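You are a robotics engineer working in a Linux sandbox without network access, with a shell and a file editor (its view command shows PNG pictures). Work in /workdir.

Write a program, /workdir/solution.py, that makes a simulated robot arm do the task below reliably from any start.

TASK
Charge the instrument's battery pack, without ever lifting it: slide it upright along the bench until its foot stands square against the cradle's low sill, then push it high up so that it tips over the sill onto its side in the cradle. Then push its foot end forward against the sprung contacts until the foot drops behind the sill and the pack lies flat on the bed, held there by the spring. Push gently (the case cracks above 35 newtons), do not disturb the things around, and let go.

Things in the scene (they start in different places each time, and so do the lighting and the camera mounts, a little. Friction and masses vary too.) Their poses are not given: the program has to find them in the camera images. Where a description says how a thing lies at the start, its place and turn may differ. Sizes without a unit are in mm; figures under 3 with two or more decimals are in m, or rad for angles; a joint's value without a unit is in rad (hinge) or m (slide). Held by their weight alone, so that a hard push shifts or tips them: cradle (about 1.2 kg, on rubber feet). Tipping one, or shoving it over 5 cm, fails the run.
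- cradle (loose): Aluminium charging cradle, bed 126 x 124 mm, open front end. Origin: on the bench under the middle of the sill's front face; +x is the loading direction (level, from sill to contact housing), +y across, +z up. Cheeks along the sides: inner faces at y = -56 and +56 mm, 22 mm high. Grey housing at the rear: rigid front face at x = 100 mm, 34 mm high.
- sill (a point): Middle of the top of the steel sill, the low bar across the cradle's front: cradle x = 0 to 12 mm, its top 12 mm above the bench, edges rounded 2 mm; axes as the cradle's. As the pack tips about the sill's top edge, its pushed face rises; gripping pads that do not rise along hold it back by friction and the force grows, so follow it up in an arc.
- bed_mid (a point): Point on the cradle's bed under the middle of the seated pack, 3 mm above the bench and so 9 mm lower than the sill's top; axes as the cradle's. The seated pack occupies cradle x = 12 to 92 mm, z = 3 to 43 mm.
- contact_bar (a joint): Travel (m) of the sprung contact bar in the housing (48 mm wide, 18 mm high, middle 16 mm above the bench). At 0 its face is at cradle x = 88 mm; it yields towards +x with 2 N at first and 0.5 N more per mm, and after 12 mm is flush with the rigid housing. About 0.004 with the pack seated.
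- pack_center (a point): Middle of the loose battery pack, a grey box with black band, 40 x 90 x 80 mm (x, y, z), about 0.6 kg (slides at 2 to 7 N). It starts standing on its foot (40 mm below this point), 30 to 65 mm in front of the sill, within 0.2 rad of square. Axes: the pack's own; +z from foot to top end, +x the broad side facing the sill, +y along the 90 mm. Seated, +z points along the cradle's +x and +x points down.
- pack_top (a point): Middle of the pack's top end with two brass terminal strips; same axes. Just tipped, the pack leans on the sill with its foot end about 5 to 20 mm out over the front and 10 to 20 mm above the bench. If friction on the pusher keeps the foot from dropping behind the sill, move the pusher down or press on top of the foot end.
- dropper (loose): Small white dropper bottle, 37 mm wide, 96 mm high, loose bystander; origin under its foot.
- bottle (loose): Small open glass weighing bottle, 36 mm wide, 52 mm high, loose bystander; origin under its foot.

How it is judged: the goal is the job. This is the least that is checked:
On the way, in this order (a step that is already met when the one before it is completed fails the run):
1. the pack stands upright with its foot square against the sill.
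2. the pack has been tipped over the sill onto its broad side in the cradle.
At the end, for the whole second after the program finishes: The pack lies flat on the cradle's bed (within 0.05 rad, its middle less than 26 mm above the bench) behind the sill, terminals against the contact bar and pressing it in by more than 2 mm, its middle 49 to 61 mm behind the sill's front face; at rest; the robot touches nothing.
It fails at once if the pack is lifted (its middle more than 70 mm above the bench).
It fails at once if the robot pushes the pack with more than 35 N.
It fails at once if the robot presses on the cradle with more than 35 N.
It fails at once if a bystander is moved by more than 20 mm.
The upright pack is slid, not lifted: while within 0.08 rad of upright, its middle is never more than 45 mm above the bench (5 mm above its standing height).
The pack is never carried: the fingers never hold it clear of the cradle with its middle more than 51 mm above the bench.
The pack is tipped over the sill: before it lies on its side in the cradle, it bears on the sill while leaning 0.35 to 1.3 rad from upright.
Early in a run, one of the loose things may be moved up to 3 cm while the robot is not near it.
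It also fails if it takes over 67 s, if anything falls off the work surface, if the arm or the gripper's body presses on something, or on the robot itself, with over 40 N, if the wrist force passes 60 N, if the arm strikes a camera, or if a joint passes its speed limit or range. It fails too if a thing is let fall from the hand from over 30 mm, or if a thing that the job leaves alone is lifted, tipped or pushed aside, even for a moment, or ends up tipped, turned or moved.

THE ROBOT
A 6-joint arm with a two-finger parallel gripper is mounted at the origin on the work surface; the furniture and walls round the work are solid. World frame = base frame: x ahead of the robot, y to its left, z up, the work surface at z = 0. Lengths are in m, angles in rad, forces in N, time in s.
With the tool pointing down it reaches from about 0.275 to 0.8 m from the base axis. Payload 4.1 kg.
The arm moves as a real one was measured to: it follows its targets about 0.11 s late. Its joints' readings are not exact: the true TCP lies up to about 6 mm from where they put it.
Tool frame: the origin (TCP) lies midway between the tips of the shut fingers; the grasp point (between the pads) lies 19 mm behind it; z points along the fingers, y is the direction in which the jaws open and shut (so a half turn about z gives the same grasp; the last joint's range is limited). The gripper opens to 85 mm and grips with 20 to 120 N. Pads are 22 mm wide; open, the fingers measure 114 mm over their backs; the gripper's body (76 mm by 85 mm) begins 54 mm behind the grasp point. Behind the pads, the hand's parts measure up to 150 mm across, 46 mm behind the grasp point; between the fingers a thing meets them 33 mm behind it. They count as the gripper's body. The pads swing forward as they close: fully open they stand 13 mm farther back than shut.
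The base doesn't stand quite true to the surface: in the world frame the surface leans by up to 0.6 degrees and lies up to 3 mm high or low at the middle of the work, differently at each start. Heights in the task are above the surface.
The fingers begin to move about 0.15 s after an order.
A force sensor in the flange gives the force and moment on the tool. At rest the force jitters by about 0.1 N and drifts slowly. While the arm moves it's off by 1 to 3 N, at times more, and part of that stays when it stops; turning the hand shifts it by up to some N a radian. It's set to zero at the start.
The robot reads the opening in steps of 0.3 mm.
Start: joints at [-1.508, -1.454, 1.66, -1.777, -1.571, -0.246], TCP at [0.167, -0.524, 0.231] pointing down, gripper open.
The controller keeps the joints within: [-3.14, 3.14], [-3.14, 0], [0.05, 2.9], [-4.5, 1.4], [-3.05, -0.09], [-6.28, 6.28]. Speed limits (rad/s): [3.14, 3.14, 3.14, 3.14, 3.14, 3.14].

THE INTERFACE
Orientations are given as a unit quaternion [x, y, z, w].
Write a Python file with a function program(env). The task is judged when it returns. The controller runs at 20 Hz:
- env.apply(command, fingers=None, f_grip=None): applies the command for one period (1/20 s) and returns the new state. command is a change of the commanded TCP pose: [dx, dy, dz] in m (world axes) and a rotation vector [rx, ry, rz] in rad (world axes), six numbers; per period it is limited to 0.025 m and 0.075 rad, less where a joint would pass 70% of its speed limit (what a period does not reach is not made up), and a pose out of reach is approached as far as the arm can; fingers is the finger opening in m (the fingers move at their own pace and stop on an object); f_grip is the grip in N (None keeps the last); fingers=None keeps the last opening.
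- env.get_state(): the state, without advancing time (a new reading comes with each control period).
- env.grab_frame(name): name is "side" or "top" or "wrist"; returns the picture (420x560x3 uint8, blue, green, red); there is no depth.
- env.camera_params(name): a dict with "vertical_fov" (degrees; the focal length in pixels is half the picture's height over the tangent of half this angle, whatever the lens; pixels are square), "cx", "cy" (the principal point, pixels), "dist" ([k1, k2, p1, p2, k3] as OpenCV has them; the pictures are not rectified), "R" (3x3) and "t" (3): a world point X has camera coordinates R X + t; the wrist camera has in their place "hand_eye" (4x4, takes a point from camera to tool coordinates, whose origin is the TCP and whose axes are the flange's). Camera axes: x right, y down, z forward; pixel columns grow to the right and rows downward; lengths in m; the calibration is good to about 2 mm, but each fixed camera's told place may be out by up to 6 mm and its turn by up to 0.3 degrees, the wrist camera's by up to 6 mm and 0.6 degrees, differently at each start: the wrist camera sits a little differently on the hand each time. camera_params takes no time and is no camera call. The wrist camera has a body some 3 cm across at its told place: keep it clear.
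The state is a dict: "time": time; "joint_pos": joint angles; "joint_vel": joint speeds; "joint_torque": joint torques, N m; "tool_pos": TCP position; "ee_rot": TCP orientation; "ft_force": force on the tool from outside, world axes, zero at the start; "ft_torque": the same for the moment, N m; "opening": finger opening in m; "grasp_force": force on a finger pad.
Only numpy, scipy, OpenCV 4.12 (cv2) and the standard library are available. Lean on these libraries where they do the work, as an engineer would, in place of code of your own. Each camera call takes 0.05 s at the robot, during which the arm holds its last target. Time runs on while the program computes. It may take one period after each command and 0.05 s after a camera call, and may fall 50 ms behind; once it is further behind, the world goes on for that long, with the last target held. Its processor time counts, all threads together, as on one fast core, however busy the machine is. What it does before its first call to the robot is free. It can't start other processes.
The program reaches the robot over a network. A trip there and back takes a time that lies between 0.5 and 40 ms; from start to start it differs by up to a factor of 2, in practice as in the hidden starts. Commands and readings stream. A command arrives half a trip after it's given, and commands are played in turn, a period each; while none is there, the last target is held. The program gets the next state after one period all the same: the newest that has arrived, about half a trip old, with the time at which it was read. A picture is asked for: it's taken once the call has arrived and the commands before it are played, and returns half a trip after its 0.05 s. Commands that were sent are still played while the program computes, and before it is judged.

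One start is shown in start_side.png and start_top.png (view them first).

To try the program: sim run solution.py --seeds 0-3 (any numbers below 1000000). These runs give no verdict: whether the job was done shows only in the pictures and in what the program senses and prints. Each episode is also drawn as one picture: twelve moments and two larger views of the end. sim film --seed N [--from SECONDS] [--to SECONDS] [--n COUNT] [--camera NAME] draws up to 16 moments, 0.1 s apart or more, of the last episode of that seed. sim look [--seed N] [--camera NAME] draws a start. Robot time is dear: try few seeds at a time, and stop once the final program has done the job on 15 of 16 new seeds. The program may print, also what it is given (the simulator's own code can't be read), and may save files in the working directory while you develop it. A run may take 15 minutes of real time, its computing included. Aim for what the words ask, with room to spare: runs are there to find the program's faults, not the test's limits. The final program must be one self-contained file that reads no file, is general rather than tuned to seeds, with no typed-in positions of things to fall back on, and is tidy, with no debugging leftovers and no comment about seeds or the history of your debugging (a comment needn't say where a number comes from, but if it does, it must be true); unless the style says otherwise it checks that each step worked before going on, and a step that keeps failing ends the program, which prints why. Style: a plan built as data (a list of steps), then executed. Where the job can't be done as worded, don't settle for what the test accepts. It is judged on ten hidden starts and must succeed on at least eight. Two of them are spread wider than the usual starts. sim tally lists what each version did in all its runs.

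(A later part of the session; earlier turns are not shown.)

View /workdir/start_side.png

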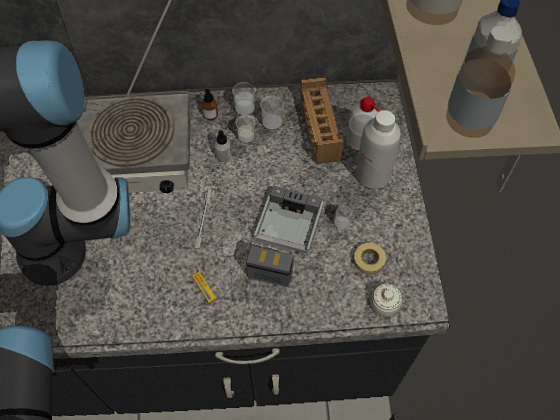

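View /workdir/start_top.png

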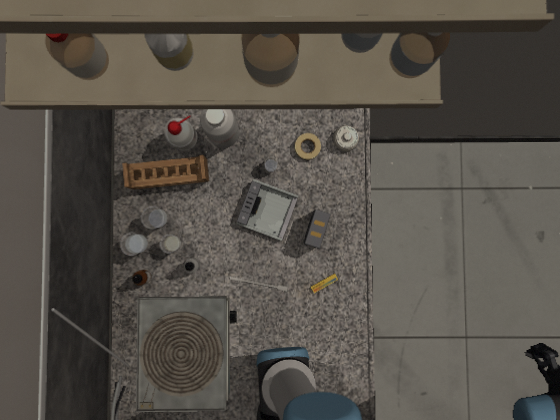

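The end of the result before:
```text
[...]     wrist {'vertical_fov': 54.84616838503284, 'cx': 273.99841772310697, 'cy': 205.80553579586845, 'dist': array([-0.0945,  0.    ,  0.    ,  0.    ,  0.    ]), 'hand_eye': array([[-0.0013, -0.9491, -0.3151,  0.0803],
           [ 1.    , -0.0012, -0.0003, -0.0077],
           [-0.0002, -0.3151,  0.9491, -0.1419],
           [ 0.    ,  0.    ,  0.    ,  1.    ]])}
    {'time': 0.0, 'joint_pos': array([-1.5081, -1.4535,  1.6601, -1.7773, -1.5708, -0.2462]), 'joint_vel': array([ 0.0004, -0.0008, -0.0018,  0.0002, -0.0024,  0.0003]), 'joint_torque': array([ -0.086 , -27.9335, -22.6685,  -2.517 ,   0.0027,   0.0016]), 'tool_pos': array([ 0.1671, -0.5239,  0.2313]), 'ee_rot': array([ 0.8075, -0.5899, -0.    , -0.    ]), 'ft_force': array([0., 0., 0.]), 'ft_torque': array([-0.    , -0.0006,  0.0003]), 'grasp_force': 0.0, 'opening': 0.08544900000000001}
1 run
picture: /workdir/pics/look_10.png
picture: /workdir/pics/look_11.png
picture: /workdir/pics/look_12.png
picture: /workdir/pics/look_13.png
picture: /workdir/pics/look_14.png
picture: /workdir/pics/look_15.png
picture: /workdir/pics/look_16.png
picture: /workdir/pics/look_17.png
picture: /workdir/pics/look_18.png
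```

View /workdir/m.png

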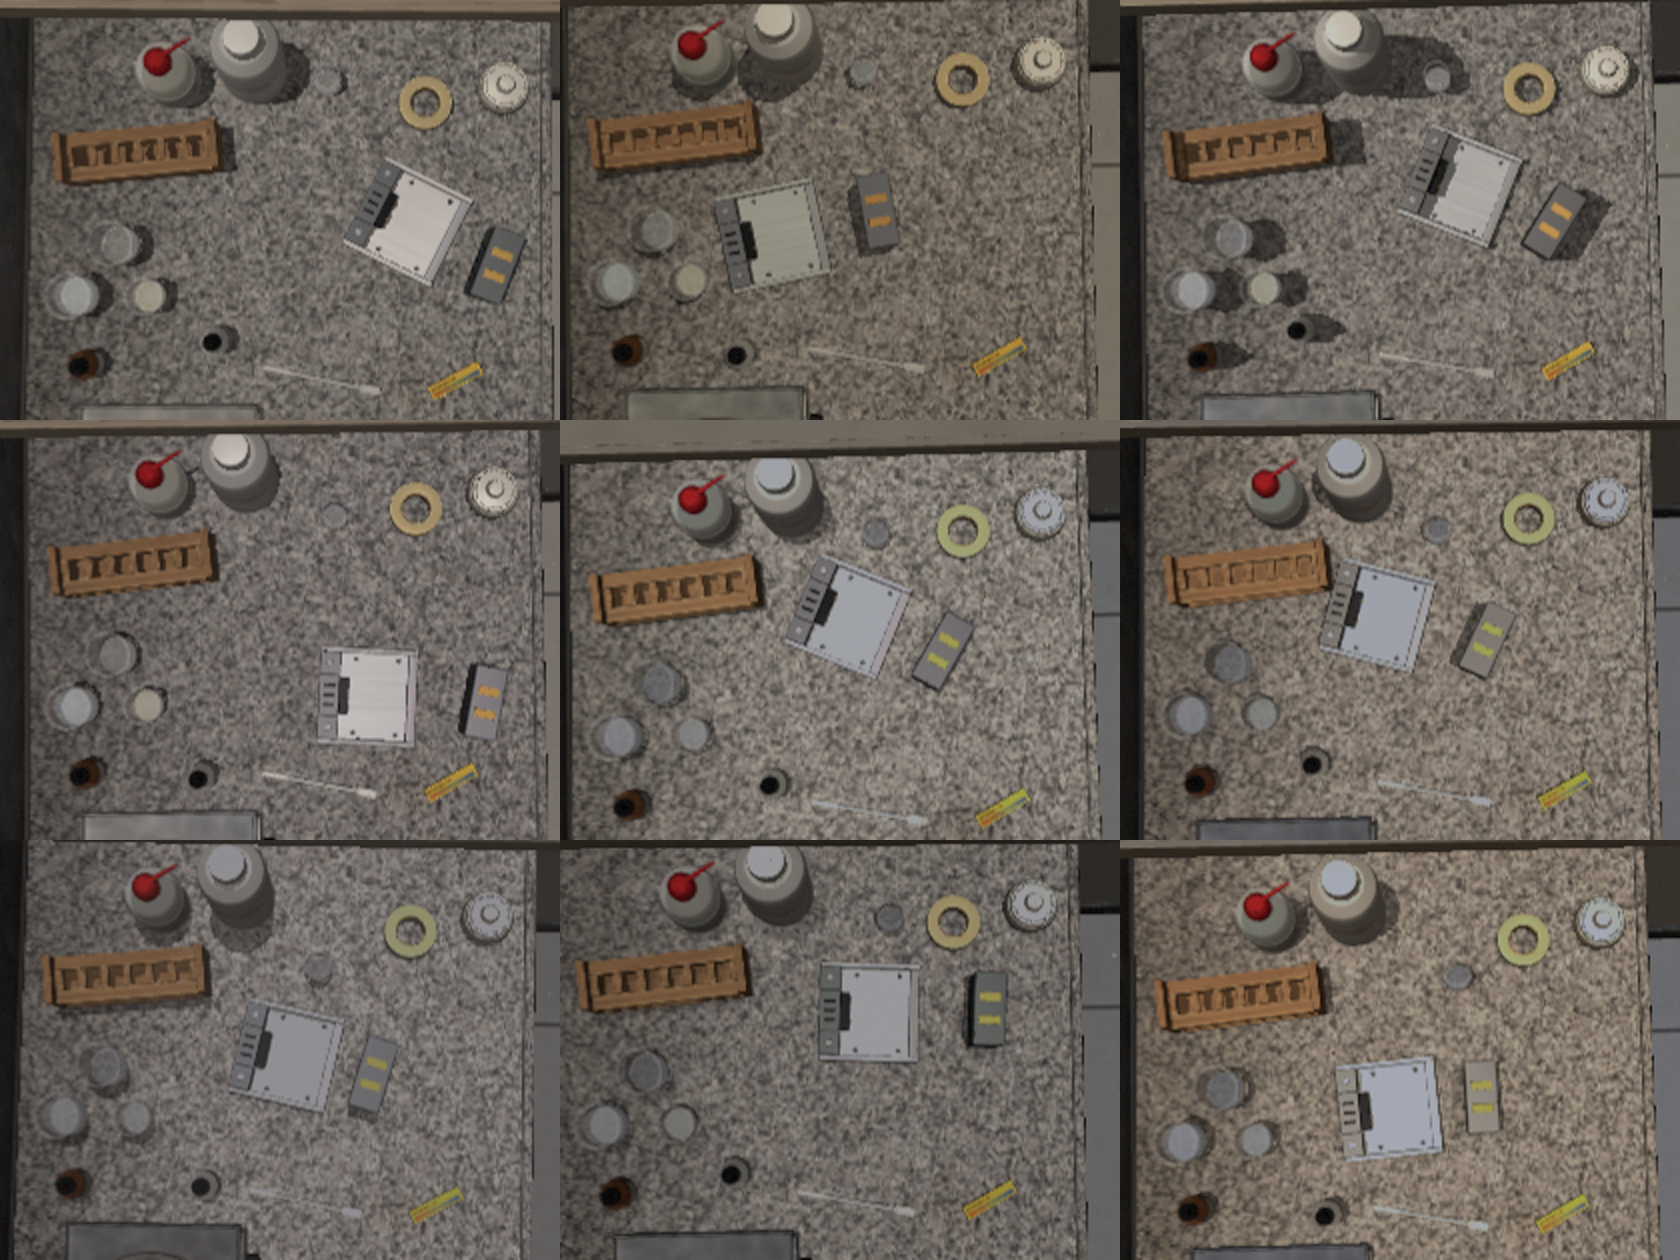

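```bash
cd /workdir; cat > p1.py <<'E'
import numpy as np, cv2, pickle, itertools, time
from scipy.spatial.transform import Rotation as Ro
def K(p):
    f=210/np.tan(np.radians(p['vertical_fov'])/2); return np.array([[f,0,p['cx']],[0,f,p['cy']],[0,0,1]])
def back(p,uv,z):
    n=cv2.undistortPoints(np.array(uv,float).reshape(-1,1,2),K(p),p['dist']).reshape(-1,2)
    d=np.c_[n,np.ones(len(n))]@p['R']; c=-p['R'].T@p['t']
    return c+d*((z-c[2])/d[:,2:])
def toolR(yaw,tilt):
    return Ro.from_euler('z',yaw)*Ro.from_euler('y',-tilt)*Ro.from_euler('x',np.pi)
def program(env):
    P={n:env.camera_params(n) for n in ("side","top","wrist")}
    rec=[]
    def snap():
        rec.append(dict(s=env.get_state(),**{n:env.grab_frame(n) for n in P}))
    snap()
    im=rec[0]['top'].astype(float)
    y=(np.minimum(im[...,1],im[...,2])-im[...,0])/(im.max(2)+10)
    y-=np.median(y[120:290,130:360])
    n,l,st,c=cv2.connectedComponentsWithStats((y>0.13).astype(np.uint8))
    c=back(P['top'],c[(st[:,4]>15)&(st[:,4]<90)],0.08)
    prs=[(a,b) for a,b in itertools.combinations(c,2) if .022<np.linalg.norm(a-b)<.034 and a[0]>.36]
    print(prs)
    a,b=prs[0]; m=(a+b)/2; d=a-b
    yaw=np.arctan2(d[0],-d[1])%np.pi
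    s=env.get_state(); pos=s['tool_pos'].copy(); R=Ro.from_quat(s['ee_rot'])
    def move(p,Q,T,f):
        nonlocal pos,R
        n=int(T*20); u=np.linspace(0,1,n+1); u=u*u*(3-2*u); rv=(Q*R.inv()).as_rotvec()
        for du in np.diff(u): env.apply(np.r_[(p-pos)*du,rv*du],fingers=f)
        for _ in range(8): s=env.apply(np.zeros(6))
        pos,R=p,Q
        print(s['time'],np.round(s['tool_pos']-p,4),np.round(s['joint_pos'],2),np.round(s['ft_force'],2),s['opening'])
    f=np.array([np.cos(yaw),np.sin(yaw),0])
    move(np.array([.4,-.3,.22]),toolR(.2,.1),1.8,.04)
    move(m+f*.03+[0,0,.10],toolR(yaw,.32),2,.04); snap()
    move(m+f*.03+[0,0,.04],toolR(yaw,.52),1,.04); snap()
    move(m-f*.06+[0,0,.04],toolR(yaw,.52),1,.04); snap()
    move(m-f*.06+[0,0,-.05],toolR(yaw,.52),1,.04); snap()
    pickle.dump((P,rec),open('d/a_%d.pkl'%(P['top']['cx']*1000),'wb'))
E
sim run p1.py --seeds 0-2; ls -tr d
```

```text
seed 0: ran (11.28 s)
  peaks (forces smoothed over 0.04 s; joint_speed as a share of its limit): {'wrist_N': 0.64, 'joint_speed': 0.24}
  printed:
    [(array([ 0.49738506, -0.1491221 ,  0.08      ]), array([ 0.47112715, -0.13843696,  0.08      ]))]
    2.425 [0. 0. 0.] [-0.97 -1.61  1.86 -1.87 -1.48 -1.17] [-13.32  -7.47  -1.51] 0.040131
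    4.825 [-0.  0. -0.] [-0.67 -1.53  1.89 -1.84 -1.26 -1.87] [-10.93 -17.39  -3.05] 0.040131
    6.4583 [ 0. -0. -0.] [-0.77 -1.44  1.99 -1.92 -1.09 -2.  ] [ -9.76 -16.03  -4.76] 0.040131
    8.0917 [ 0. -0.  0.] [-0.93 -1.4   1.93 -1.81 -1.13 -2.18] [ -9.53 -15.24  -4.81] 0.040131
    9.7333 [-0.  0. -0.] [-0.93 -1.26  2.03 -2.05 -1.13 -2.18] [-10.13 -16.17  -4.8 ] 0.040131
seed 1: ran (11.29 s)
  peaks (forces smoothed over 0.04 s; joint_speed as a share of its limit): {'wrist_N': 0.69, 'joint_speed': 0.24}
  printed:
    [(array([0.53271272, 0.0603435 , 0.08      ]), array([0.50530104, 0.05577901, 0.08      ]))]
    2.425 [-0.  0. -0.] [-0.97 -1.61  1.86 -1.87 -1.48 -1.17] [1.14 9.44 0.18] 0.040131
    4.825 [-0. -0. -0.] [-0.25 -1.47  1.82 -1.78 -1.28 -2.01] [-7.64 10.2   1.96] 0.040131
    6.4667 [-0.  0. -0.] [-0.34 -1.37  1.89 -1.82 -1.12 -2.14] [-7.83  9.25  3.04] 0.040131
    8.1083 [-0.  0. -0.] [-0.48 -1.31  1.8  -1.73 -1.16 -2.28] [-7.06  9.12  2.86] 0.040131
    9.7417 [-0.  0.  0.] [-0.48 -1.18  1.9  -1.95 -1.16 -2.28] [-7.    8.81  3.77] 0.040131
seed 2: ran (11.22 s)
  peaks (forces smoothed over 0.04 s; joint_speed as a share of its limit): {'wrist_N': 0.63, 'joint_speed': 0.24}
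  printed:
    [(array([ 0.52985933, -0.08967086,  0.08      ]), array([ 0.5065458 , -0.07434179,  0.08      ]))]
    2.4083 [-0.  0.  0.] [-0.97 -1.61  1.86 -1.87 -1.48 -1.17] [-1.92  2.66  0.42] 0.040131
    4.8083 [-0.  0.  0.] [-0.53 -1.51  1.91 -1.98 -1.25 -1.51] [-3.27  3.31  0.74] 0.040131
    6.4333 [ 0.  0. -0.] [-0.63 -1.45  2.06 -2.15 -1.05 -1.63] [-2.9   2.68  1.35] 0.040131
    8.0583 [0. 0. 0.] [-0.82 -1.49  2.08 -2.02 -1.07 -1.85] [-3.12  3.24  0.68] 0.040131
    9.6833 [-0.  0. -0.] [-0.82 -1.33  2.18 -2.29 -1.07 -1.85] [-3.54  2.85  1.65] 0.040131
seed 0 drawn, picture: /workdir/pics/film_4_0.png
seed 1 drawn, picture: /workdir/pics/film_4_1.png
seed 2 drawn, picture: /workdir/pics/film_4_2.png
3 run
a_278402.pkl
```

```bash
cd /workdir; python3 -c "
import cv2,numpy as np,pickle
P,r=pickle.load(open('d/a_278402.pkl','rb'))
ims=[cv2.resize(x['wrist'],None,fx=1.7,fy=1.7,interpolation=cv2.INTER_CUBIC) for x in r[1:]]
cv2.imwrite('m.png',np.vstack([np.hstack(ims[i*2:i*2+2]) for i in range(2)]))"
```

View /workdir/m.png

View /workdir/pics/film_4_2.png

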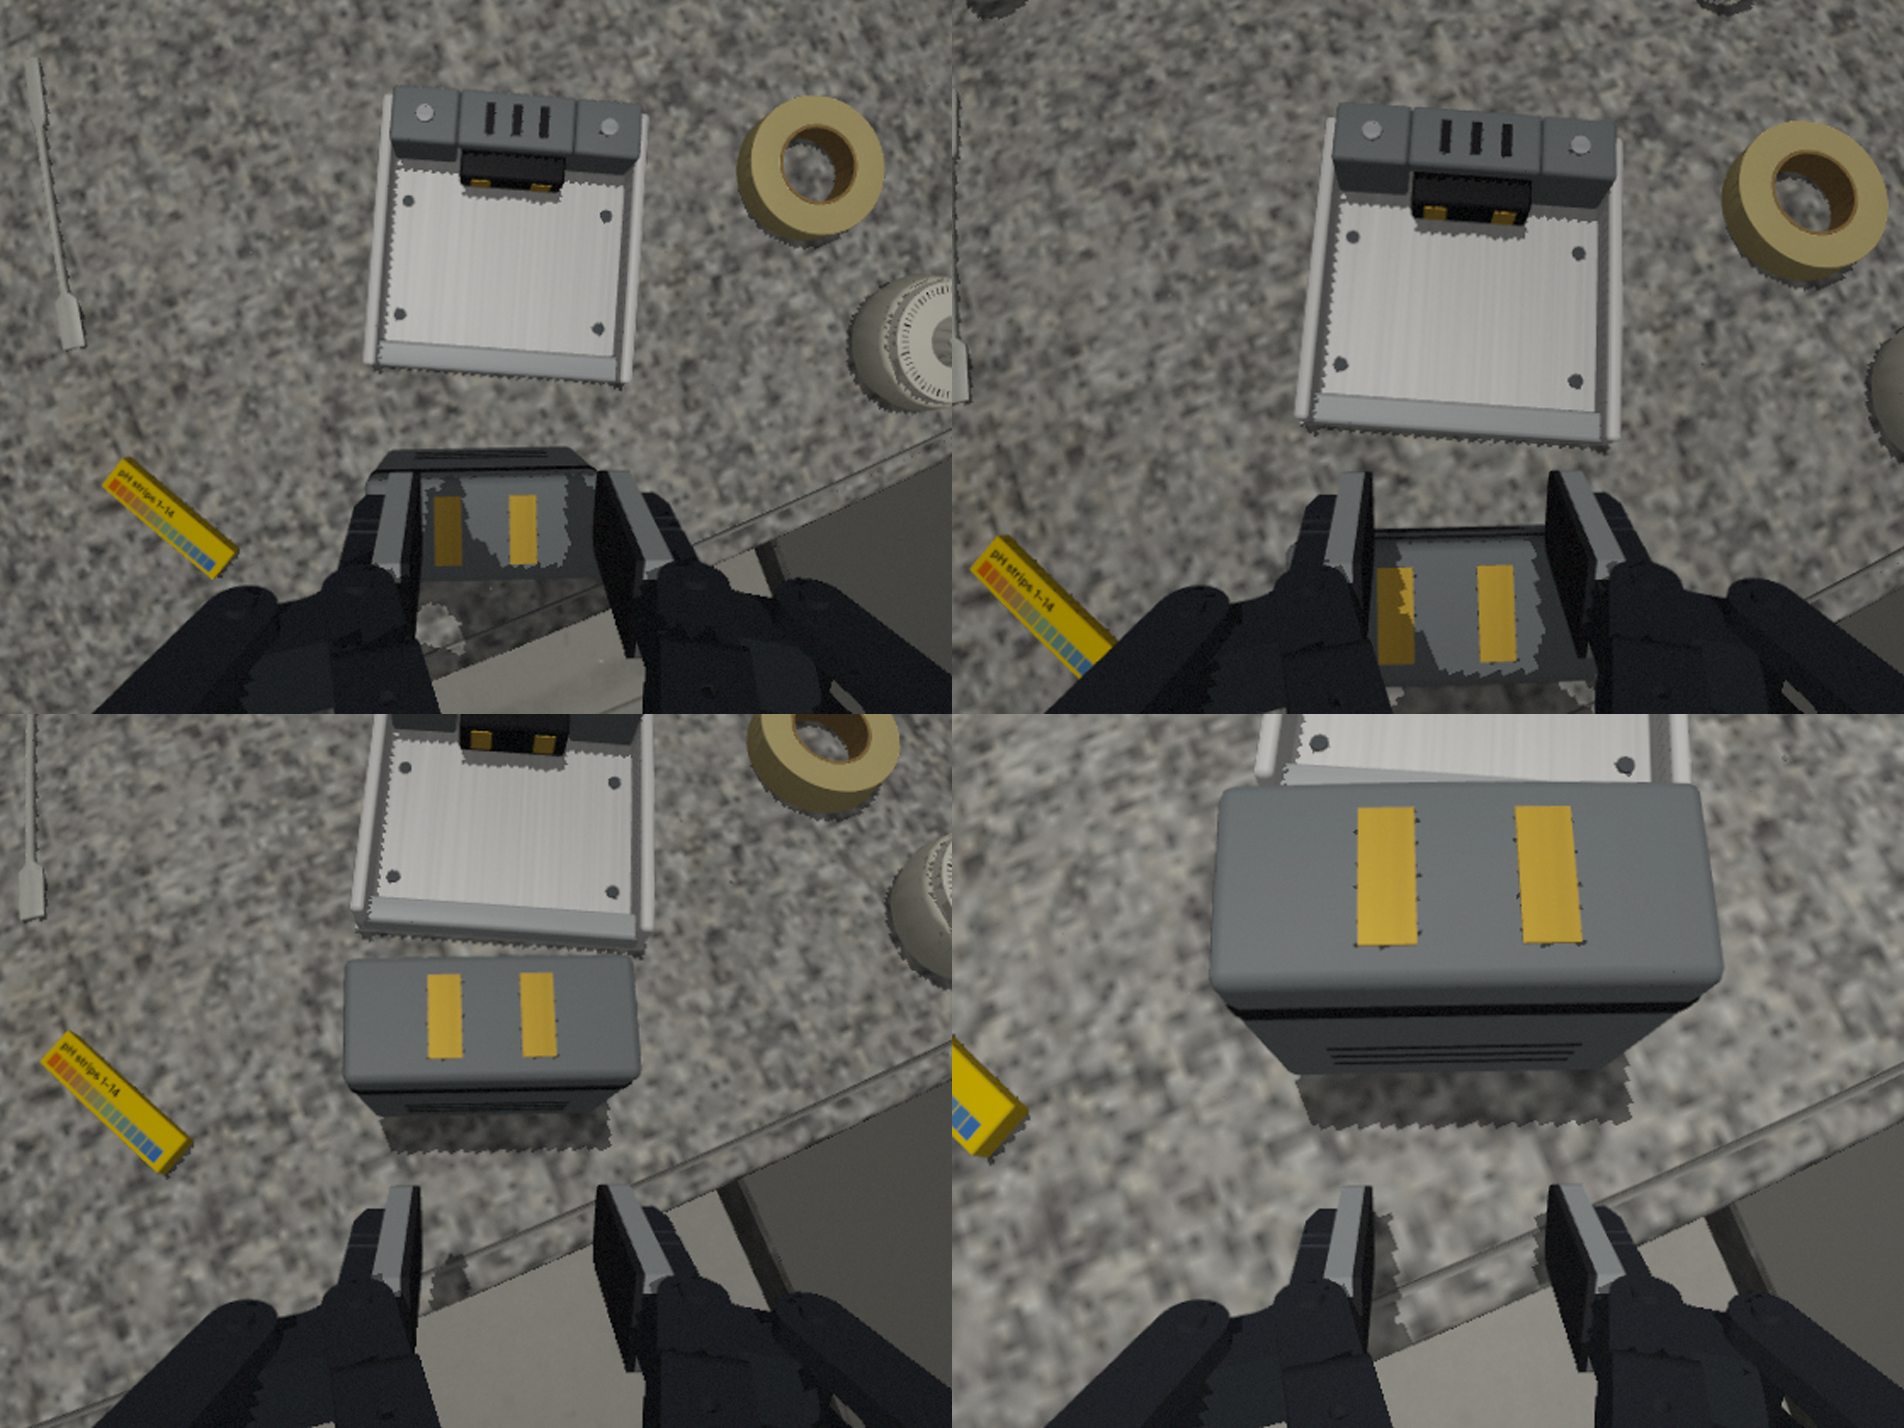

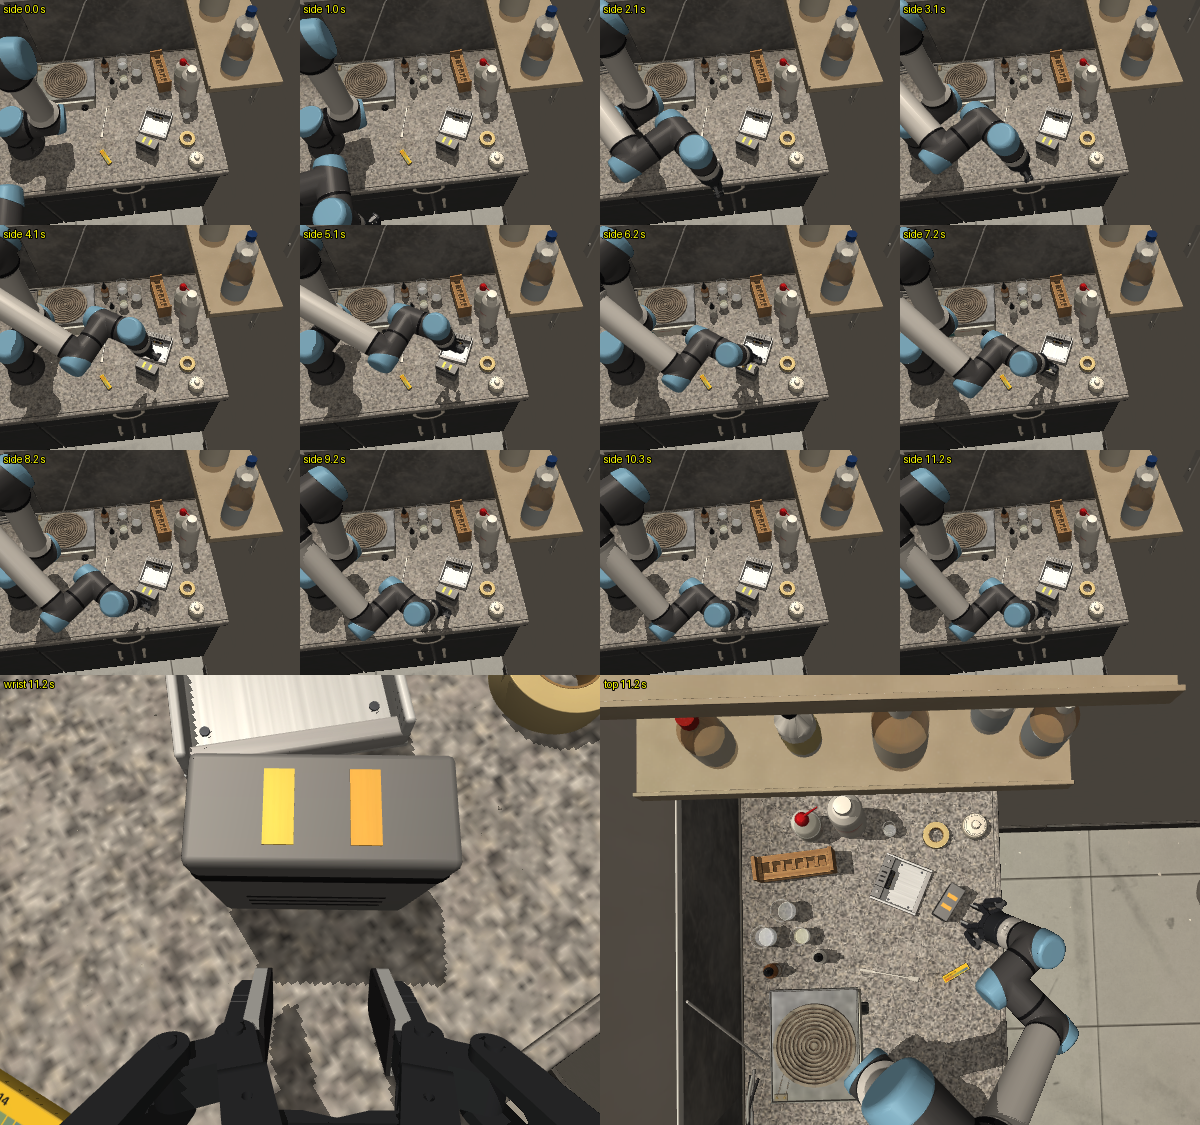

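```bash
cd /workdir; cat > m1.py <<'E'
import cv2,numpy as np,pickle
from scipy.spatial.transform import Rotation as Ro
from p1 import K,back
np.set_printoptions(precision=1,suppress=True)
P,r=pickle.load(open('d/a_278402.pkl','rb'))
def cam(i):
    s=r[i]['s'];T=np.eye(4);T[:3,:3]=Ro.from_quat(s['ee_rot']).as_matrix();T[:3,3]=s['tool_pos']
    T=np.linalg.inv(T@P['wrist']['hand_eye']);return dict(P['wrist'],R=T[:3,:3],t=T[:3,3])
off={1:(0,0),2:(952,0),3:(0,714),4:(952,714)}
def px(i,u): return (np.array(u,float)-off[i]+.5)/1.7-.5
scr={1:[(408,201),(606,216),(399.5,314),(598,328.5)],2:[(1352.5,237),(1578.5,253),(1340.5,364),(1575.5,381)],3:[(405,768),(614,783),(393,876.5),(612,892)]}
for z in (0,.003,.006):
  for i in scr:
    X=back(cam(i),px(i,scr[i]),z)*1000;print(z,i,X.mean(0),np.linalg.norm(X[0]-X[1]),np.linalg.norm(X[2]-X[3]),np.linalg.norm(X[0]-X[2]))
X=back(cam(1),px(1,scr[1]),.003);c=X.mean(0);ey=X[0]-X[1]+X[2]-X[3];ey/=np.linalg.norm(ey);ex=np.cross(ey,[0,0,1])
def rect(i,c,ex,ey,z,xr,yr,s=5):
    xs=np.arange(xr[1],xr[0],-1/s);ys=np.arange(yr[1],yr[0],-1/s)
    G=c*[1,1,0]+[0,0,z/1000]+xs[:,None,None]*ex/1000+ys[None,:,None]*ey/1000
    p=cam(i);uv=cv2.projectPoints(G.reshape(-1,3),cv2.Rodrigues(p['R'])[0],p['t'],K(p),p['dist'])[0].reshape(len(xs),len(ys),2).astype('f')
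    im=cv2.remap(r[i]['wrist'],uv,None,cv2.INTER_CUBIC);o=im.copy()
    for x in range(xr[0],xr[1],10): cv2.line(o,(0,(xr[1]-x)*s),(2000,(xr[1]-x)*s),(0,255,0));cv2.putText(im,str(x),(0,(xr[1]-x)*s),0,.4,(0,0,255))
    for y in range(yr[0],yr[1],10): cv2.line(o,((yr[1]-y)*s,0),((yr[1]-y)*s,2000),(0,255,0));cv2.putText(im,str(y),((yr[1]-y)*s,12),0,.4,(0,0,255))
    return cv2.addWeighted(im,.8,o,.2,0)
o=c-ex*.052
ims=[rect(1,o,ex,ey,z,(-10,140),(-70,70)) for z in (3,12,22,34)]
cv2.imwrite('m.png',np.vstack([np.hstack(ims[:2]),np.hstack(ims[2:])]))
st={3:[(428,974.5),(461,974),(462,1057.5),(428,1058.5),(519.5,973),(552.5,972.5),(557,1056),(522.5,1057)],4:[(1357,808),(1415,807),(1417,944),(1356.5,945),(1515.5,806.5),(1571,806),(1582,942),(1523.5,943)]}
for z in (.077,.080,.083):
 for i in st:
    X=back(cam(i),px(i,st[i]),z)*1000;n=np.linalg.norm;print(z,i,X.mean(0),n(X[0]-X[1]),n(X[1]-X[2]),n(X[0]-X[4]),n(X[2]-X[6]))
 X=back(cam(4),px(4,[(1214,900),(1713,900)]),z-.003)*1000;print(n(X[0]-X[1]))
E
python3 m1.py
```

View /workdir/m.png

```text
0 1 [533.1 -51.6   0. ] 98.76168893180206 98.60117069048513 56.33580115441746
0 2 [533.9 -50.6   0. ] 98.64788923099441 98.547292653947 56.34869642886196
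0 3 [534.3 -49.1   0. ] 98.23191541310975 98.2444843021422 56.21355780932283
0.003 1 [532.8 -51.9   3. ] 97.89012784686345 97.73102616144047 55.83864388112568
0.003 2 [533.4 -51.3   3. ] 97.6023360143232 97.50280564432306 55.751465598423415
0.003 3 [533.4 -50.7   3. ] 97.19085329478776 97.20328897869862 55.61780636413031
0.006 1 [532.5 -52.2   6. ] 97.018566761925 96.8608816323959 55.34148660783386
0.006 2 [532.9 -52.    6. ] 96.55678279765179 96.45831863469927 55.15423476798495
0.006 3 [532.6 -52.2   6. ] 96.14979117646577 96.162093655255 55.022054918937826
0.077 3 [ 483.  -147.1   77. ] 10.37854596240644 26.843370868370744 28.789799666910092 29.147106822535857
0.077 4 [ 485.  -145.6   77. ] 10.963341095819592 27.63462205911872 29.9924834089928 29.707453874668598
94.51198924970427
0.08 3 [ 482.6 -147.8   80. ] 10.227455045791237 26.452584960187263 28.37067763993283 28.722783116455194
0.08 4 [ 484.2 -147.    80. ] 10.679883883827117 26.920128835303107 29.217027673962807 28.93936757897549
92.12996867466015
0.083 3 [ 482.2 -148.5   83. ] 10.076364129175998 26.061799052003778 27.951555612955527 28.298459410374548
0.083 4 [ 483.4 -148.3   83. ] 10.396426671834748 26.205635611487505 28.441571938932974 28.171281283282557
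89.74794809961598
```

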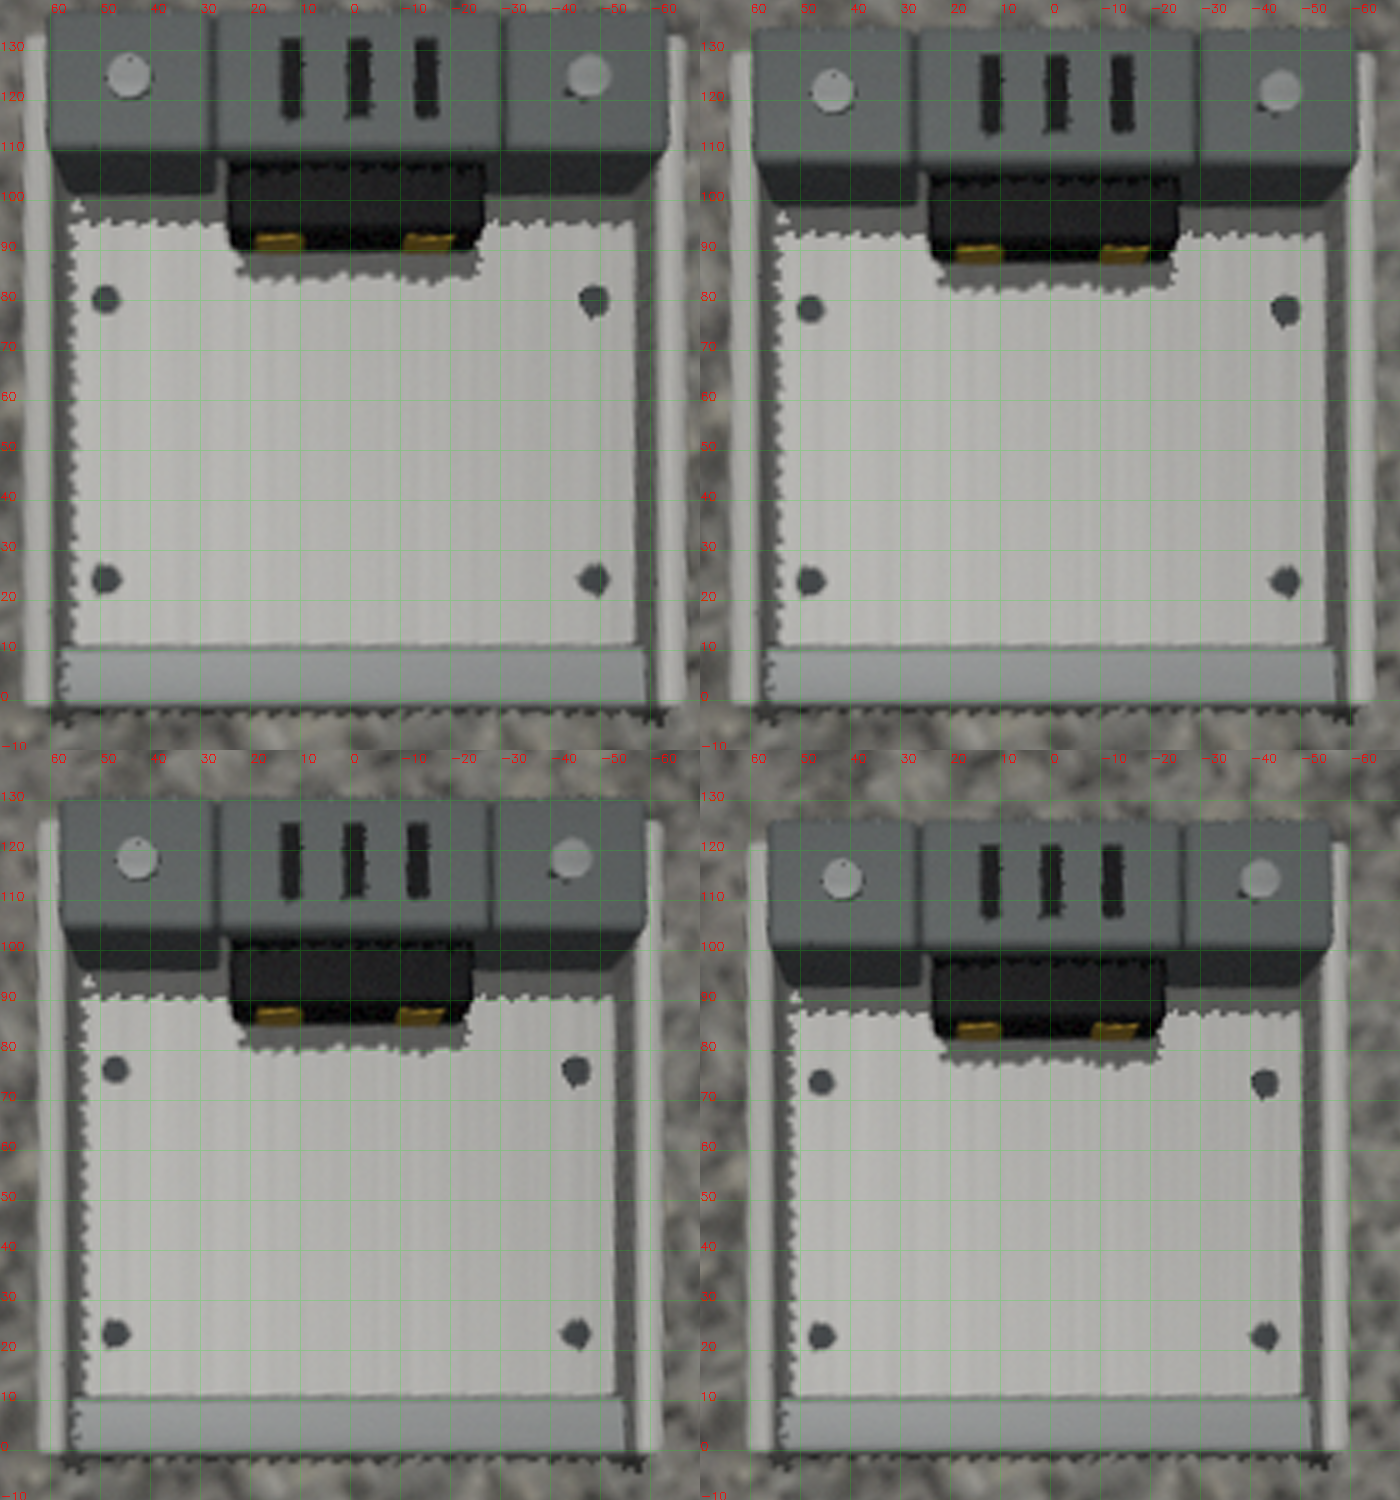

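```bash
cd /workdir; mkdir -p tops; for s in $(seq 0 79); do f=$(sim look --seed $s --camera top | awk '{print $2}'); mv $f tops/$s.png; done; ls tops | wc -l
python3 -c "
import cv2,numpy as np,pickle
P,r=pickle.load(open('d/a_278402.pkl','rb'))
cv2.imwrite('m.png',np.hstack([r[0]['side'],r[0]['top']]))"
```

View /workdir/m.png

```text
80
```

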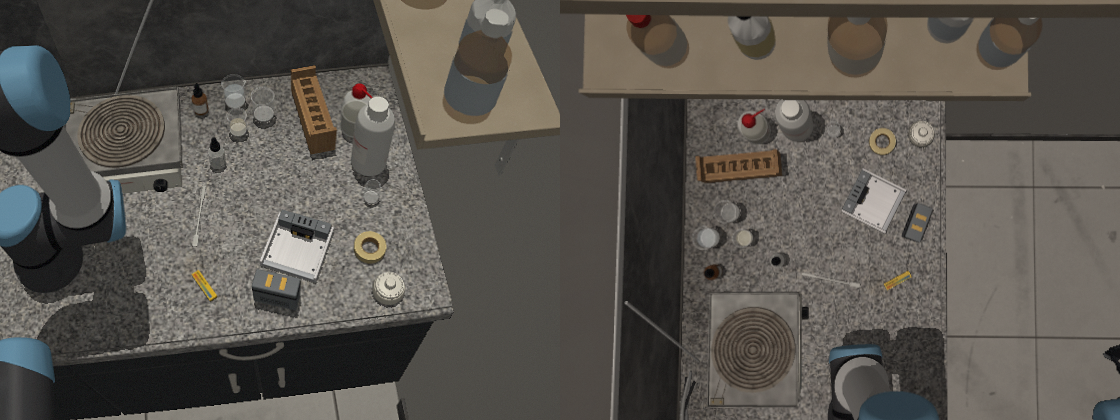

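```bash
cd /workdir; cat > vis.py <<'E'
"""Slide a battery pack to its cradle, tip it over the sill and seat it against the contacts.

The hand never grips. It leans back with its jaws part open and pushes with the front edges of both
fingertips, which keeps the pack square. The top camera finds the things roughly, the wrist camera
measures them, and touch ties those measurements to the fingertips. PLAN, at the end, lists the steps.
Units: m, rad, N, s; the markings that the cameras look for are in mm.
"""
from dataclasses import dataclass
from typing import Callable

import cv2
import numpy as np
from scipy.ndimage import map_coordinates
from scipy.optimize import minimize
from scipy.spatial.transform import Rotation

MM = 1e-3

# The things. A pose is [x, y, z, yaw]; the upright pack's origin is under the middle of its foot.
PACK_THICK, PACK_WIDE, PACK_HIGH = 0.040, 0.090, 0.080
SILL_HIGH, SILL_DEEP, BED_HIGH = 0.012, 0.012, 0.003


class StepFailed(Exception):
    """A step did not do what it should; the message says why."""


def require(condition, why):
    if not condition:
        raise StepFailed(why)


def compose(frame, x=0.0, y=0.0, z=0.0, yaw=0.0):
    """World pose of a pose given in `frame`."""
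    c, s = np.cos(frame[3]), np.sin(frame[3])
    return frame + np.array([c * x - s * y, s * x + c * y, z, yaw])


def relative(frame, pose):
    """A world pose as seen from `frame`."""
    c, s = np.cos(frame[3]), np.sin(frame[3])
    x, y, z, yaw = pose - frame
    return np.array([c * x + s * y, c * y - s * x, z, (yaw + np.pi) % (2 * np.pi) - np.pi])


# ---------------------------------------------------------------- markings
# An outline is an array of rows [point in m, unit vector across the edge towards its brighter side].

def edge(a, b, z, brighter, spacing=3.0):
    count = max(2, round(np.linalg.norm(np.subtract(b, a)) / spacing))
    points = np.linspace(a, b, 2 * count + 1)[1::2]
    return np.array([[x * MM, y * MM, z * MM, *brighter, 0.0] for x, y in points])


def rectangle(x, y, z, half_x, half_y, dark):
    out = 1 if dark else -1
    return np.vstack([edge((x + s * half_x, y - half_y), (x + s * half_x, y + half_y), z, (s * out, 0))
                      for s in (-1, 1)] +
                     [edge((x - half_x, y + s * half_y), (x + half_x, y + s * half_y), z, (0, s * out))
                      for s in (-1, 1)])


def disc(x, y, z, radius, dark):
    angles = np.arange(8) * np.pi / 4
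    spokes = np.c_[np.cos(angles), np.sin(angles), np.zeros(8)]
    return np.c_[([x, y, z] + radius * spokes) * MM, spokes if dark else -spokes]


STRIPS = np.vstack([rectangle(0, y, 80.3, 13, 5, dark=False) for y in (-14, 14)])
CRADLE_RIM = np.vstack(                                 # what stays in sight with the pack in the cradle
    [rectangle(113, y, 34, 7, 2, dark=True) for y in (-12, 0, 12)] +                  # housing's slots
    [disc(113, y, 35, 4, dark=False) for y in (-41, 41)] +                            # housing's bolts
    [edge((4, 62 * s), (122, 62 * s), 20.5, (0, -s), spacing=6) for s in (-1, 1)])    # cheeks
CRADLE_EMPTY = np.vstack(
    [CRADLE_RIM] +
    [disc(x, y, 3.3, 3, dark=True) for x in (25, 80) for y in (-48, 48)] +            # bed's screws
    [edge((89, 24 * s), (98, 24 * s), 24, (0, s)) for s in (-1, 1)])                  # contact bar

# Plan views for the rough search: patches (x0, x1, y0, y1, shade), painted in order.
PACK_PLAN = [(-24, 24, -48, 48, 0.0), (-13, 13, -19, -9, 1.0), (-13, 13, 9, 19, 1.0)]
CRADLE_PLAN = [(-12, 138, -74, 74, 0.6), (0, 126, -62, 62, 1.0), (100, 126, -56, 56, 0.6),
               (88, 100, -24, 24, -0.4), (106, 120, -14, 14, 0.3)]


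# ---------------------------------------------------------------- vision

class View:
    """One undistorted picture, as log brightness and yellowness, with its projection matrix."""

    def __init__(self, picture, params, world_to_camera):
        focal = picture.shape[0] / 2 / np.tan(np.radians(params["vertical_fov"]) / 2)
        lens = np.array([[focal, 0, params["cx"]], [0, focal, params["cy"]], [0, 0, 1]])
        picture = cv2.undistort(picture, lens, np.asarray(params["dist"]))
        blue, green, red = cv2.split(np.log(picture.astype(np.float32) + 20))
        self.bright = (blue + green + red) / 3
        self.yellow = (green + red) / 2 - blue
        self.projection = lens @ world_to_camera[:3]

    def sample(self, image, points):
        """The image's values at world points."""
        u, v, w = np.moveaxis(points @ self.projection[:, :3].T + self.projection[:, 3], -1, 0)
        return map_coordinates(image, [v / w, u / w], order=1, mode="nearest")

    def search(self, image, plan, height):
        """Best match of a plan view anywhere ahead of the arm and in its reach: (pose, correlation)."""
        cell = 2.5
        xs, ys = np.arange(200, 850, cell) * MM, np.arange(-500, 500, cell) * MM
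        ground = self.sample(image, np.stack(np.broadcast_arrays(xs, ys[:, None], height), -1))
        x0, x1, y0, y1, background = plan[0]
        middle = (x0 + x1) / 2
        half = int(max(x1 - x0, y1 - y0) * 0.55 / cell)
        u, v = np.meshgrid(*[np.arange(-half, half + 1) * cell] * 2)
        matches = []
        for yaw in np.radians(np.arange(-180, 180, 6)):
            x = middle + np.cos(yaw) * u + np.sin(yaw) * v
            y = np.cos(yaw) * v - np.sin(yaw) * u
            template = np.full(u.shape, background, np.float32)
            for x0, x1, y0, y1, shade in plan:
                cover = np.clip(np.min([x - x0, x1 - x, y - y0, y1 - y], axis=0) / cell + 0.5, 0, 1)
                template += cover * (shade - template)
            _, peak, _, (i, j) = cv2.minMaxLoc(cv2.matchTemplate(ground, template, cv2.TM_CCOEFF_NORMED))
            matches.append((compose(np.array([xs[i + half], ys[j + half], 0, yaw]), x=-middle * MM), peak))
        return max(matches, key=lambda match: match[1])

    def contrast(self, image, outline, poses, reach):
        """The image's rise across each point of an outline, for each pose."""
        turns = Rotation.from_rotvec(poses[:, 3:] * [0, 0, 1]).as_matrix().transpose(0, 2, 1)
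        high, low = (self.sample(image, (outline[:, :3] + side * outline[:, 3:]) @ turns + poses[:, None, :3])
                     for side in (reach, -reach))
        return high - low

    def fit(self, image, outline, guess, spread):
        """Fit an outline near `guess`: (pose, share of the outline that lies on an edge).

        `spread` is how far to search along each of the guess's own x, y, z and yaw; 0 holds it fixed.
        """
        pitch = np.array([0.003, 0.003, 0.008, 0.05])
        free = np.diag(pitch)[np.array(spread) > 0]
        centre = compose(guess, *outline[:, :3].mean(0))[:3]
        focal = np.linalg.norm(np.cross(self.projection[0, :3], self.projection[2, :3]))
        pixel = self.projection[2] @ [*centre, 1] / focal

        def cost(poses):
            return -np.arcsinh(self.contrast(smooth, outline, np.atleast_2d(poses), reach) / 0.1).mean(1)

        reach = 0.002
        smooth = cv2.GaussianBlur(image, None, 0.6 * reach / pixel)
        axes = [np.arange(-n, n + 1) * p for n, p in zip(np.round(spread / pitch), pitch)]
        grid = np.array([compose(guess, *step) for step in np.stack(np.meshgrid(*axes), -1).reshape(-1, 4)])
        pose = grid[np.argmin(cost(grid))]
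        for reach, size in ((reach, 0.5), (1.2 * pixel, 0.2)):
            smooth = cv2.GaussianBlur(image, None, 0.7 * reach / pixel)
            simplex = np.vstack([np.zeros(len(free)), size * np.eye(len(free))])
            best = minimize(lambda step: cost(pose + step @ free)[0], simplex[0], method="Nelder-Mead",
                            options={"initial_simplex": simplex, "xatol": 0.01, "fatol": 1e-3})
            pose = pose + best.x @ free
        return pose, np.mean(self.contrast(smooth, outline, pose[None], reach) > 0.06)
E
cat > t1.py <<'E'
from vis import *
import pickle,time
from p1 import back
np.set_printoptions(precision=3,suppress=True,linewidth=150)
P,r=pickle.load(open('d/a_278402.pkl','rb'))
for z in (.3,.4,.5,.55,.6): print(back(P['side'],[(418,138)],z),back(P['top'],[(468,93)],z))
T=np.c_[P['top']['R'],P['top']['t']]
A=[]
for s in range(80):
    t=time.process_time()
    v=View(cv2.imread(f'tops/{s}.png'),P['top'],T)
    p,q=v.search(v.yellow,PACK_PLAN,.08);c,k=v.search(v.bright,CRADLE_PLAN,.02)
    if abs(relative(c,p)[3])>1.57:p[3]+=np.pi
    if s==0:p0,c0=p,c
    A.append([*c,*relative(c,p),q,k,*p[:2]])
    print(s,c,relative(c,p),round(q,2),round(k,2),round(time.process_time()-t,2))
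print(np.min(A,0),np.max(A,0),sep='\n')
for i in range(1,5):
    s=r[i]['s'];T=np.eye(4);T[:3,:3]=Rotation.from_quat(s['ee_rot']).as_matrix();T[:3,3]=s['tool_pos']
    v=View(r[i]['wrist'],P['wrist'],np.linalg.inv(T@P['wrist']['hand_eye']))
    t=time.process_time()
    print(v.fit(v.bright,CRADLE_EMPTY,c0,[.04,.04,.003,.1]),v.fit(v.bright,CRADLE_RIM,c0,[.02,.02,.003,.1]),v.fit(v.yellow,STRIPS,p0,[.04,.04,.003,.1]),time.process_time()-t)
E
python3 t1.py
```

```text
[[0.758 0.005 0.3  ]] [[ 0.746 -0.336  0.3  ]]
[[ 0.725 -0.065  0.4  ]] [[ 0.72  -0.301  0.4  ]]
[[ 0.691 -0.135  0.5  ]] [[ 0.695 -0.266  0.5  ]]
[[ 0.675 -0.17   0.55 ]] [[ 0.682 -0.248  0.55 ]]
[[ 0.658 -0.205  0.6  ]] [[ 0.67  -0.231  0.6  ]]
0 [ 0.509 -0.092  0.     1.047] [-0.055 -0.005  0.     0.105] 0.93 0.86 0.17
1 [0.536 0.148 0.    1.78 ] [-0.075  0.001  0.     0.   ] 0.92 0.85 0.16
2 [ 0.559 -0.008  0.     1.152] [-0.064 -0.004  0.    -0.105] 0.96 0.73 0.16
3 [ 0.461 -0.048  0.     1.466] [-0.082 -0.01   0.    -0.105] 0.95 0.81 0.16
4 [0.547 0.057 0.    1.152] [-0.066 -0.005  0.    -0.105] 0.92 0.8 0.17
5 [0.562 0.093 0.    1.361] [-0.081  0.005  0.    -0.209] 0.95 0.73 0.17
6 [0.537 0.053 0.    1.361] [-0.048  0.005  0.    -0.105] 0.91 0.78 0.17
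7 [0.605 0.027 0.    1.571] [-0.089  0.002  0.     0.   ] 0.94 0.84 0.17
8 [0.487 0.075 0.    1.676] [-0.053 -0.003  0.     0.   ] 0.89 0.81 0.17
9 [0.522 0.062 0.    1.676] [-0.059  0.008  0.     0.105] 0.95 0.75 0.17
10 [ 0.543 -0.032  0.     1.257] [-0.067  0.003  0.     0.105] 0.93 0.84 0.16
11 [0.502 0.035 0.    1.152] [-0.081  0.01   0.    -0.209] 0.93 0.77 0.16
12 [0.467 0.002 0.    1.676] [-0.054 -0.01   0.     0.105] 0.92 0.86 0.16
13 [0.541 0.053 0.    1.78 ] [-0.067 -0.     0.    -0.105] 0.95 0.86 0.16
14 [0.497 0.012 0.    1.676] [-0.066 -0.009  0.     0.105] 0.91 0.83 0.16
15 [0.522 0.01  0.    1.152] [-0.065 -0.002  0.    -0.105] 0.94 0.79 0.17
16 [0.567 0.003 0.    1.361] [-0.062 -0.001  0.     0.105] 0.95 0.8 0.17
17 [ 0.504 -0.094  0.     1.361] [-0.08  -0.002  0.     0.105] 0.93 0.83 0.16
18 [ 0.559 -0.02   0.     1.152] [-0.048 -0.003  0.     0.   ] 0.94 0.87 0.17
19 [0.487 0.03  0.    1.676] [-0.067  0.004  0.     0.   ] 0.92 0.86 0.17
20 [ 0.533 -0.033  0.     1.466] [-0.072 -0.007  0.     0.209] 0.94 0.69 0.17
21 [0.504 0.06  0.    1.152] [-0.062  0.004  0.    -0.209] 0.95 0.78 0.16
22 [0.49  0.075 0.    1.571] [-0.067  0.008  0.     0.105] 0.92 0.78 0.16
23 [0.559 0.022 0.    1.152] [-0.061  0.002  0.    -0.105] 0.95 0.8 0.17
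24 [0.458 0.052 0.    1.466] [-0.065  0.002  0.    -0.209] 0.91 0.76 0.17
25 [ 0.497 -0.052  0.     1.361] [-0.083 -0.     0.     0.105] 0.94 0.72 0.17
26 [0.465 0.105 0.    1.571] [-0.052 -0.005  0.    -0.105] 0.95 0.81 0.17
27 [0.471 0.125 0.    1.257] [-0.051 -0.005  0.    -0.105] 0.94 0.81 0.17
28 [0.541 0.088 0.    1.257] [-0.066 -0.008  0.     0.   ] 0.96 0.83 0.16
29 [ 0.481 -0.012  0.     1.257] [-0.079 -0.009  0.     0.   ] 0.97 0.9 0.16
30 [ 0.463 -0.015  0.     1.466] [-0.055 -0.002  0.    -0.105] 0.93 0.74 0.16
31 [0.563 0.015 0.    1.466] [-0.06   0.002  0.    -0.209] 0.94 0.7 0.17
32 [0.467 0.033 0.    1.361] [-0.062  0.009  0.     0.   ] 0.92 0.81 0.17
33 [0.493 0.018 0.    1.257] [-0.062 -0.004  0.     0.   ] 0.93 0.8 0.17
34 [0.615 0.012 0.    1.571] [-0.07   0.002  0.     0.209] 0.95 0.82 0.17
35 [0.501 0.003 0.    1.78 ] [-0.083  0.     0.     0.105] 0.96 0.82 0.17
36 [ 0.442 -0.012  0.     1.361] [-0.059 -0.005  0.     0.209] 0.92 0.85 0.17
37 [ 0.5   -0.048  0.     1.571] [-0.074 -0.     0.    -0.209] 0.93 0.86 0.17
38 [ 0.557 -0.078  0.     1.571] [-0.052 -0.     0.     0.   ] 0.93 0.82 0.17
39 [0.524 0.063 0.    1.361] [-0.064  0.006  0.    -0.105] 0.93 0.82 0.16
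40 [0.464 0.027 0.    1.152] [-0.061  0.008  0.    -0.105] 0.96 0.82 0.17
41 [0.472 0.09  0.    1.676] [-0.077  0.007  0.     0.105] 0.93 0.85 0.16
42 [0.468 0.035 0.    1.571] [-0.082  0.005  0.     0.105] 0.91 0.78 0.17
43 [ 0.567 -0.033  0.     1.676] [-0.063 -0.007  0.     0.   ] 0.86 0.83 0.17
44 [0.543 0.001 0.    1.78 ] [-0.08   0.002  0.    -0.105] 0.92 0.79 0.17
45 [0.509 0.022 0.    1.676] [-0.065 -0.002  0.     0.   ] 0.9 0.77 0.17
46 [ 0.547 -0.096  0.     1.571] [-0.052 -0.     0.     0.105] 0.93 0.77 0.17
47 [0.484 0.1   0.    1.152] [-0.051 -0.007  0.     0.209] 0.94 0.84 0.17
48 [0.512 0.027 0.    1.676] [-0.061  0.013  0.     0.   ] 0.93 0.82 0.17
49 [ 0.531 -0.058  0.     1.466] [-0.062 -0.011  0.     0.209] 0.95 0.83 0.17
50 [0.538 0.063 0.    1.78 ] [-0.077  0.004  0.     0.   ] 0.92 0.78 0.17
51 [ 0.518 -0.072  0.     1.257] [-0.058  0.     0.     0.105] 0.92 0.82 0.17
52 [0.569 0.01  0.    1.152] [-0.065  0.006  0.    -0.209] 0.95 0.83 0.18
53 [ 0.563 -0.047  0.     1.78 ] [-0.081  0.008  0.     0.   ] 0.93 0.87 0.18
54 [0.458 0.08  0.    1.466] [-0.08  -0.007  0.    -0.105] 0.94 0.84 0.18
55 [ 0.554 -0.055  0.     1.152] [-0.084 -0.002  0.     0.   ] 0.93 0.79 0.17
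56 [ 0.534 -0.088  0.     1.676] [-0.062  0.003  0.    -0.105] 0.94 0.77 0.17
57 [0.559 0.028 0.    1.361] [-0.07  -0.     0.     0.105] 0.95 0.85 0.17
58 [0.536 0.01  0.    1.257] [-0.055 -0.001  0.    -0.209] 0.92 0.83 0.16
59 [0.524 0.111 0.    1.361] [-0.076 -0.007  0.     0.209] 0.94 0.78 0.16
60 [ 0.521 -0.024  0.     1.78 ] [-0.054  0.002  0.     0.209] 0.95 0.81 0.17
61 [0.48  0.087 0.    1.571] [-0.069 -0.003  0.     0.209] 0.96 0.79 0.17
62 [0.556 0.07  0.    1.257] [-0.059 -0.005  0.     0.209] 0.94 0.78 0.17
63 [ 0.503 -0.017  0.     1.257] [-0.063  0.006  0.     0.105] 0.93 0.78 0.17
64 [0.442 0.026 0.    1.361] [-0.053  0.004  0.     0.   ] 0.94 0.78 0.17
65 [0.463 0.07  0.    1.257] [-0.052 -0.003  0.    -0.209] 0.93 0.75 0.17
66 [0.515 0.009 0.    1.571] [-0.065  0.007  0.    -0.105] 0.94 0.82 0.17
67 [ 0.482 -0.082  0.     1.361] [-0.059  0.01   0.    -0.105] 0.95 0.78 0.17
68 [0.492 0.04  0.    1.571] [-0.05   0.008  0.    -0.105] 0.94 0.78 0.17
69 [0.482 0.052 0.    1.571] [-0.065 -0.005  0.     0.   ] 0.94 0.81 0.17
70 [0.521 0.041 0.    1.78 ] [-0.062  0.003  0.    -0.209] 0.94 0.82 0.17
71 [ 0.497 -0.023  0.     1.571] [-0.075  0.002  0.    -0.209] 0.93 0.85 0.17
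72 [ 0.557 -0.018  0.     1.152] [-0.06  -0.006  0.    -0.105] 0.94 0.79 0.17
73 [0.503 0.136 0.    1.78 ] [-0.078 -0.003  0.    -0.105] 0.93 0.77 0.17
74 [ 0.497 -0.015  0.     1.571] [-0.067 -0.     0.     0.105] 0.92 0.82 0.17
75 [ 0.562 -0.013  0.     1.571] [-0.052 -0.     0.     0.209] 0.95 0.77 0.16
76 [ 0.532 -0.017  0.     1.361] [-0.054 -0.002  0.     0.   ] 0.93 0.83 0.16
77 [0.497 0.018 0.    1.361] [-0.071  0.005  0.    -0.209] 0.92 0.81 0.16
78 [0.519 0.11  0.    1.676] [-0.073  0.002  0.    -0.105] 0.96 0.85 0.17
79 [0.493 0.135 0.    1.047] [-0.062 -0.009  0.     0.105] 0.96 0.84 0.17
[ 0.442 -0.096  0.     1.047 -0.089 -0.011  0.    -0.209  0.862  0.693  0.427 -0.173]
[ 0.615  0.148  0.     1.78  -0.048  0.013  0.     0.209  0.969  0.896  0.613  0.077]
(array([ 0.509, -0.099,  0.004,  1.108]), np.float64(1.0)) (array([ 0.509, -0.098,  0.003,  1.109]), np.float64(1.0)) (array([ 0.481, -0.148,  0.006,  1.203]), np.float64(1.0)) 0.13783729300000047
(array([ 0.51 , -0.099,  0.003,  1.109]), np.float64(1.0)) (array([ 0.51 , -0.098,  0.003,  1.11 ]), np.float64(1.0)) (array([ 0.482, -0.149,  0.005,  1.205]), np.float64(1.0)) 0.1289470089999991
(array([ 0.51 , -0.099,  0.002,  1.116]), np.float64(0.5661764705882353)) (array([ 0.508, -0.103,  0.002,  1.124]), np.float64(0.40816326530612246)) (array([ 0.482, -0.149,  0.004,  1.201]), np.float64(1.0)) 0.14414499599999964
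(array([ 0.51 , -0.099,  0.003,  1.103]), np.float64(0.33088235294117646)) (array([ 0.52 , -0.072, -0.01 ,  1.23 ]), np.float64(0.25510204081632654)) (array([ 0.483, -0.149,  0.004,  1.202]), np.float64(1.0)) 0.1426552550000011
```

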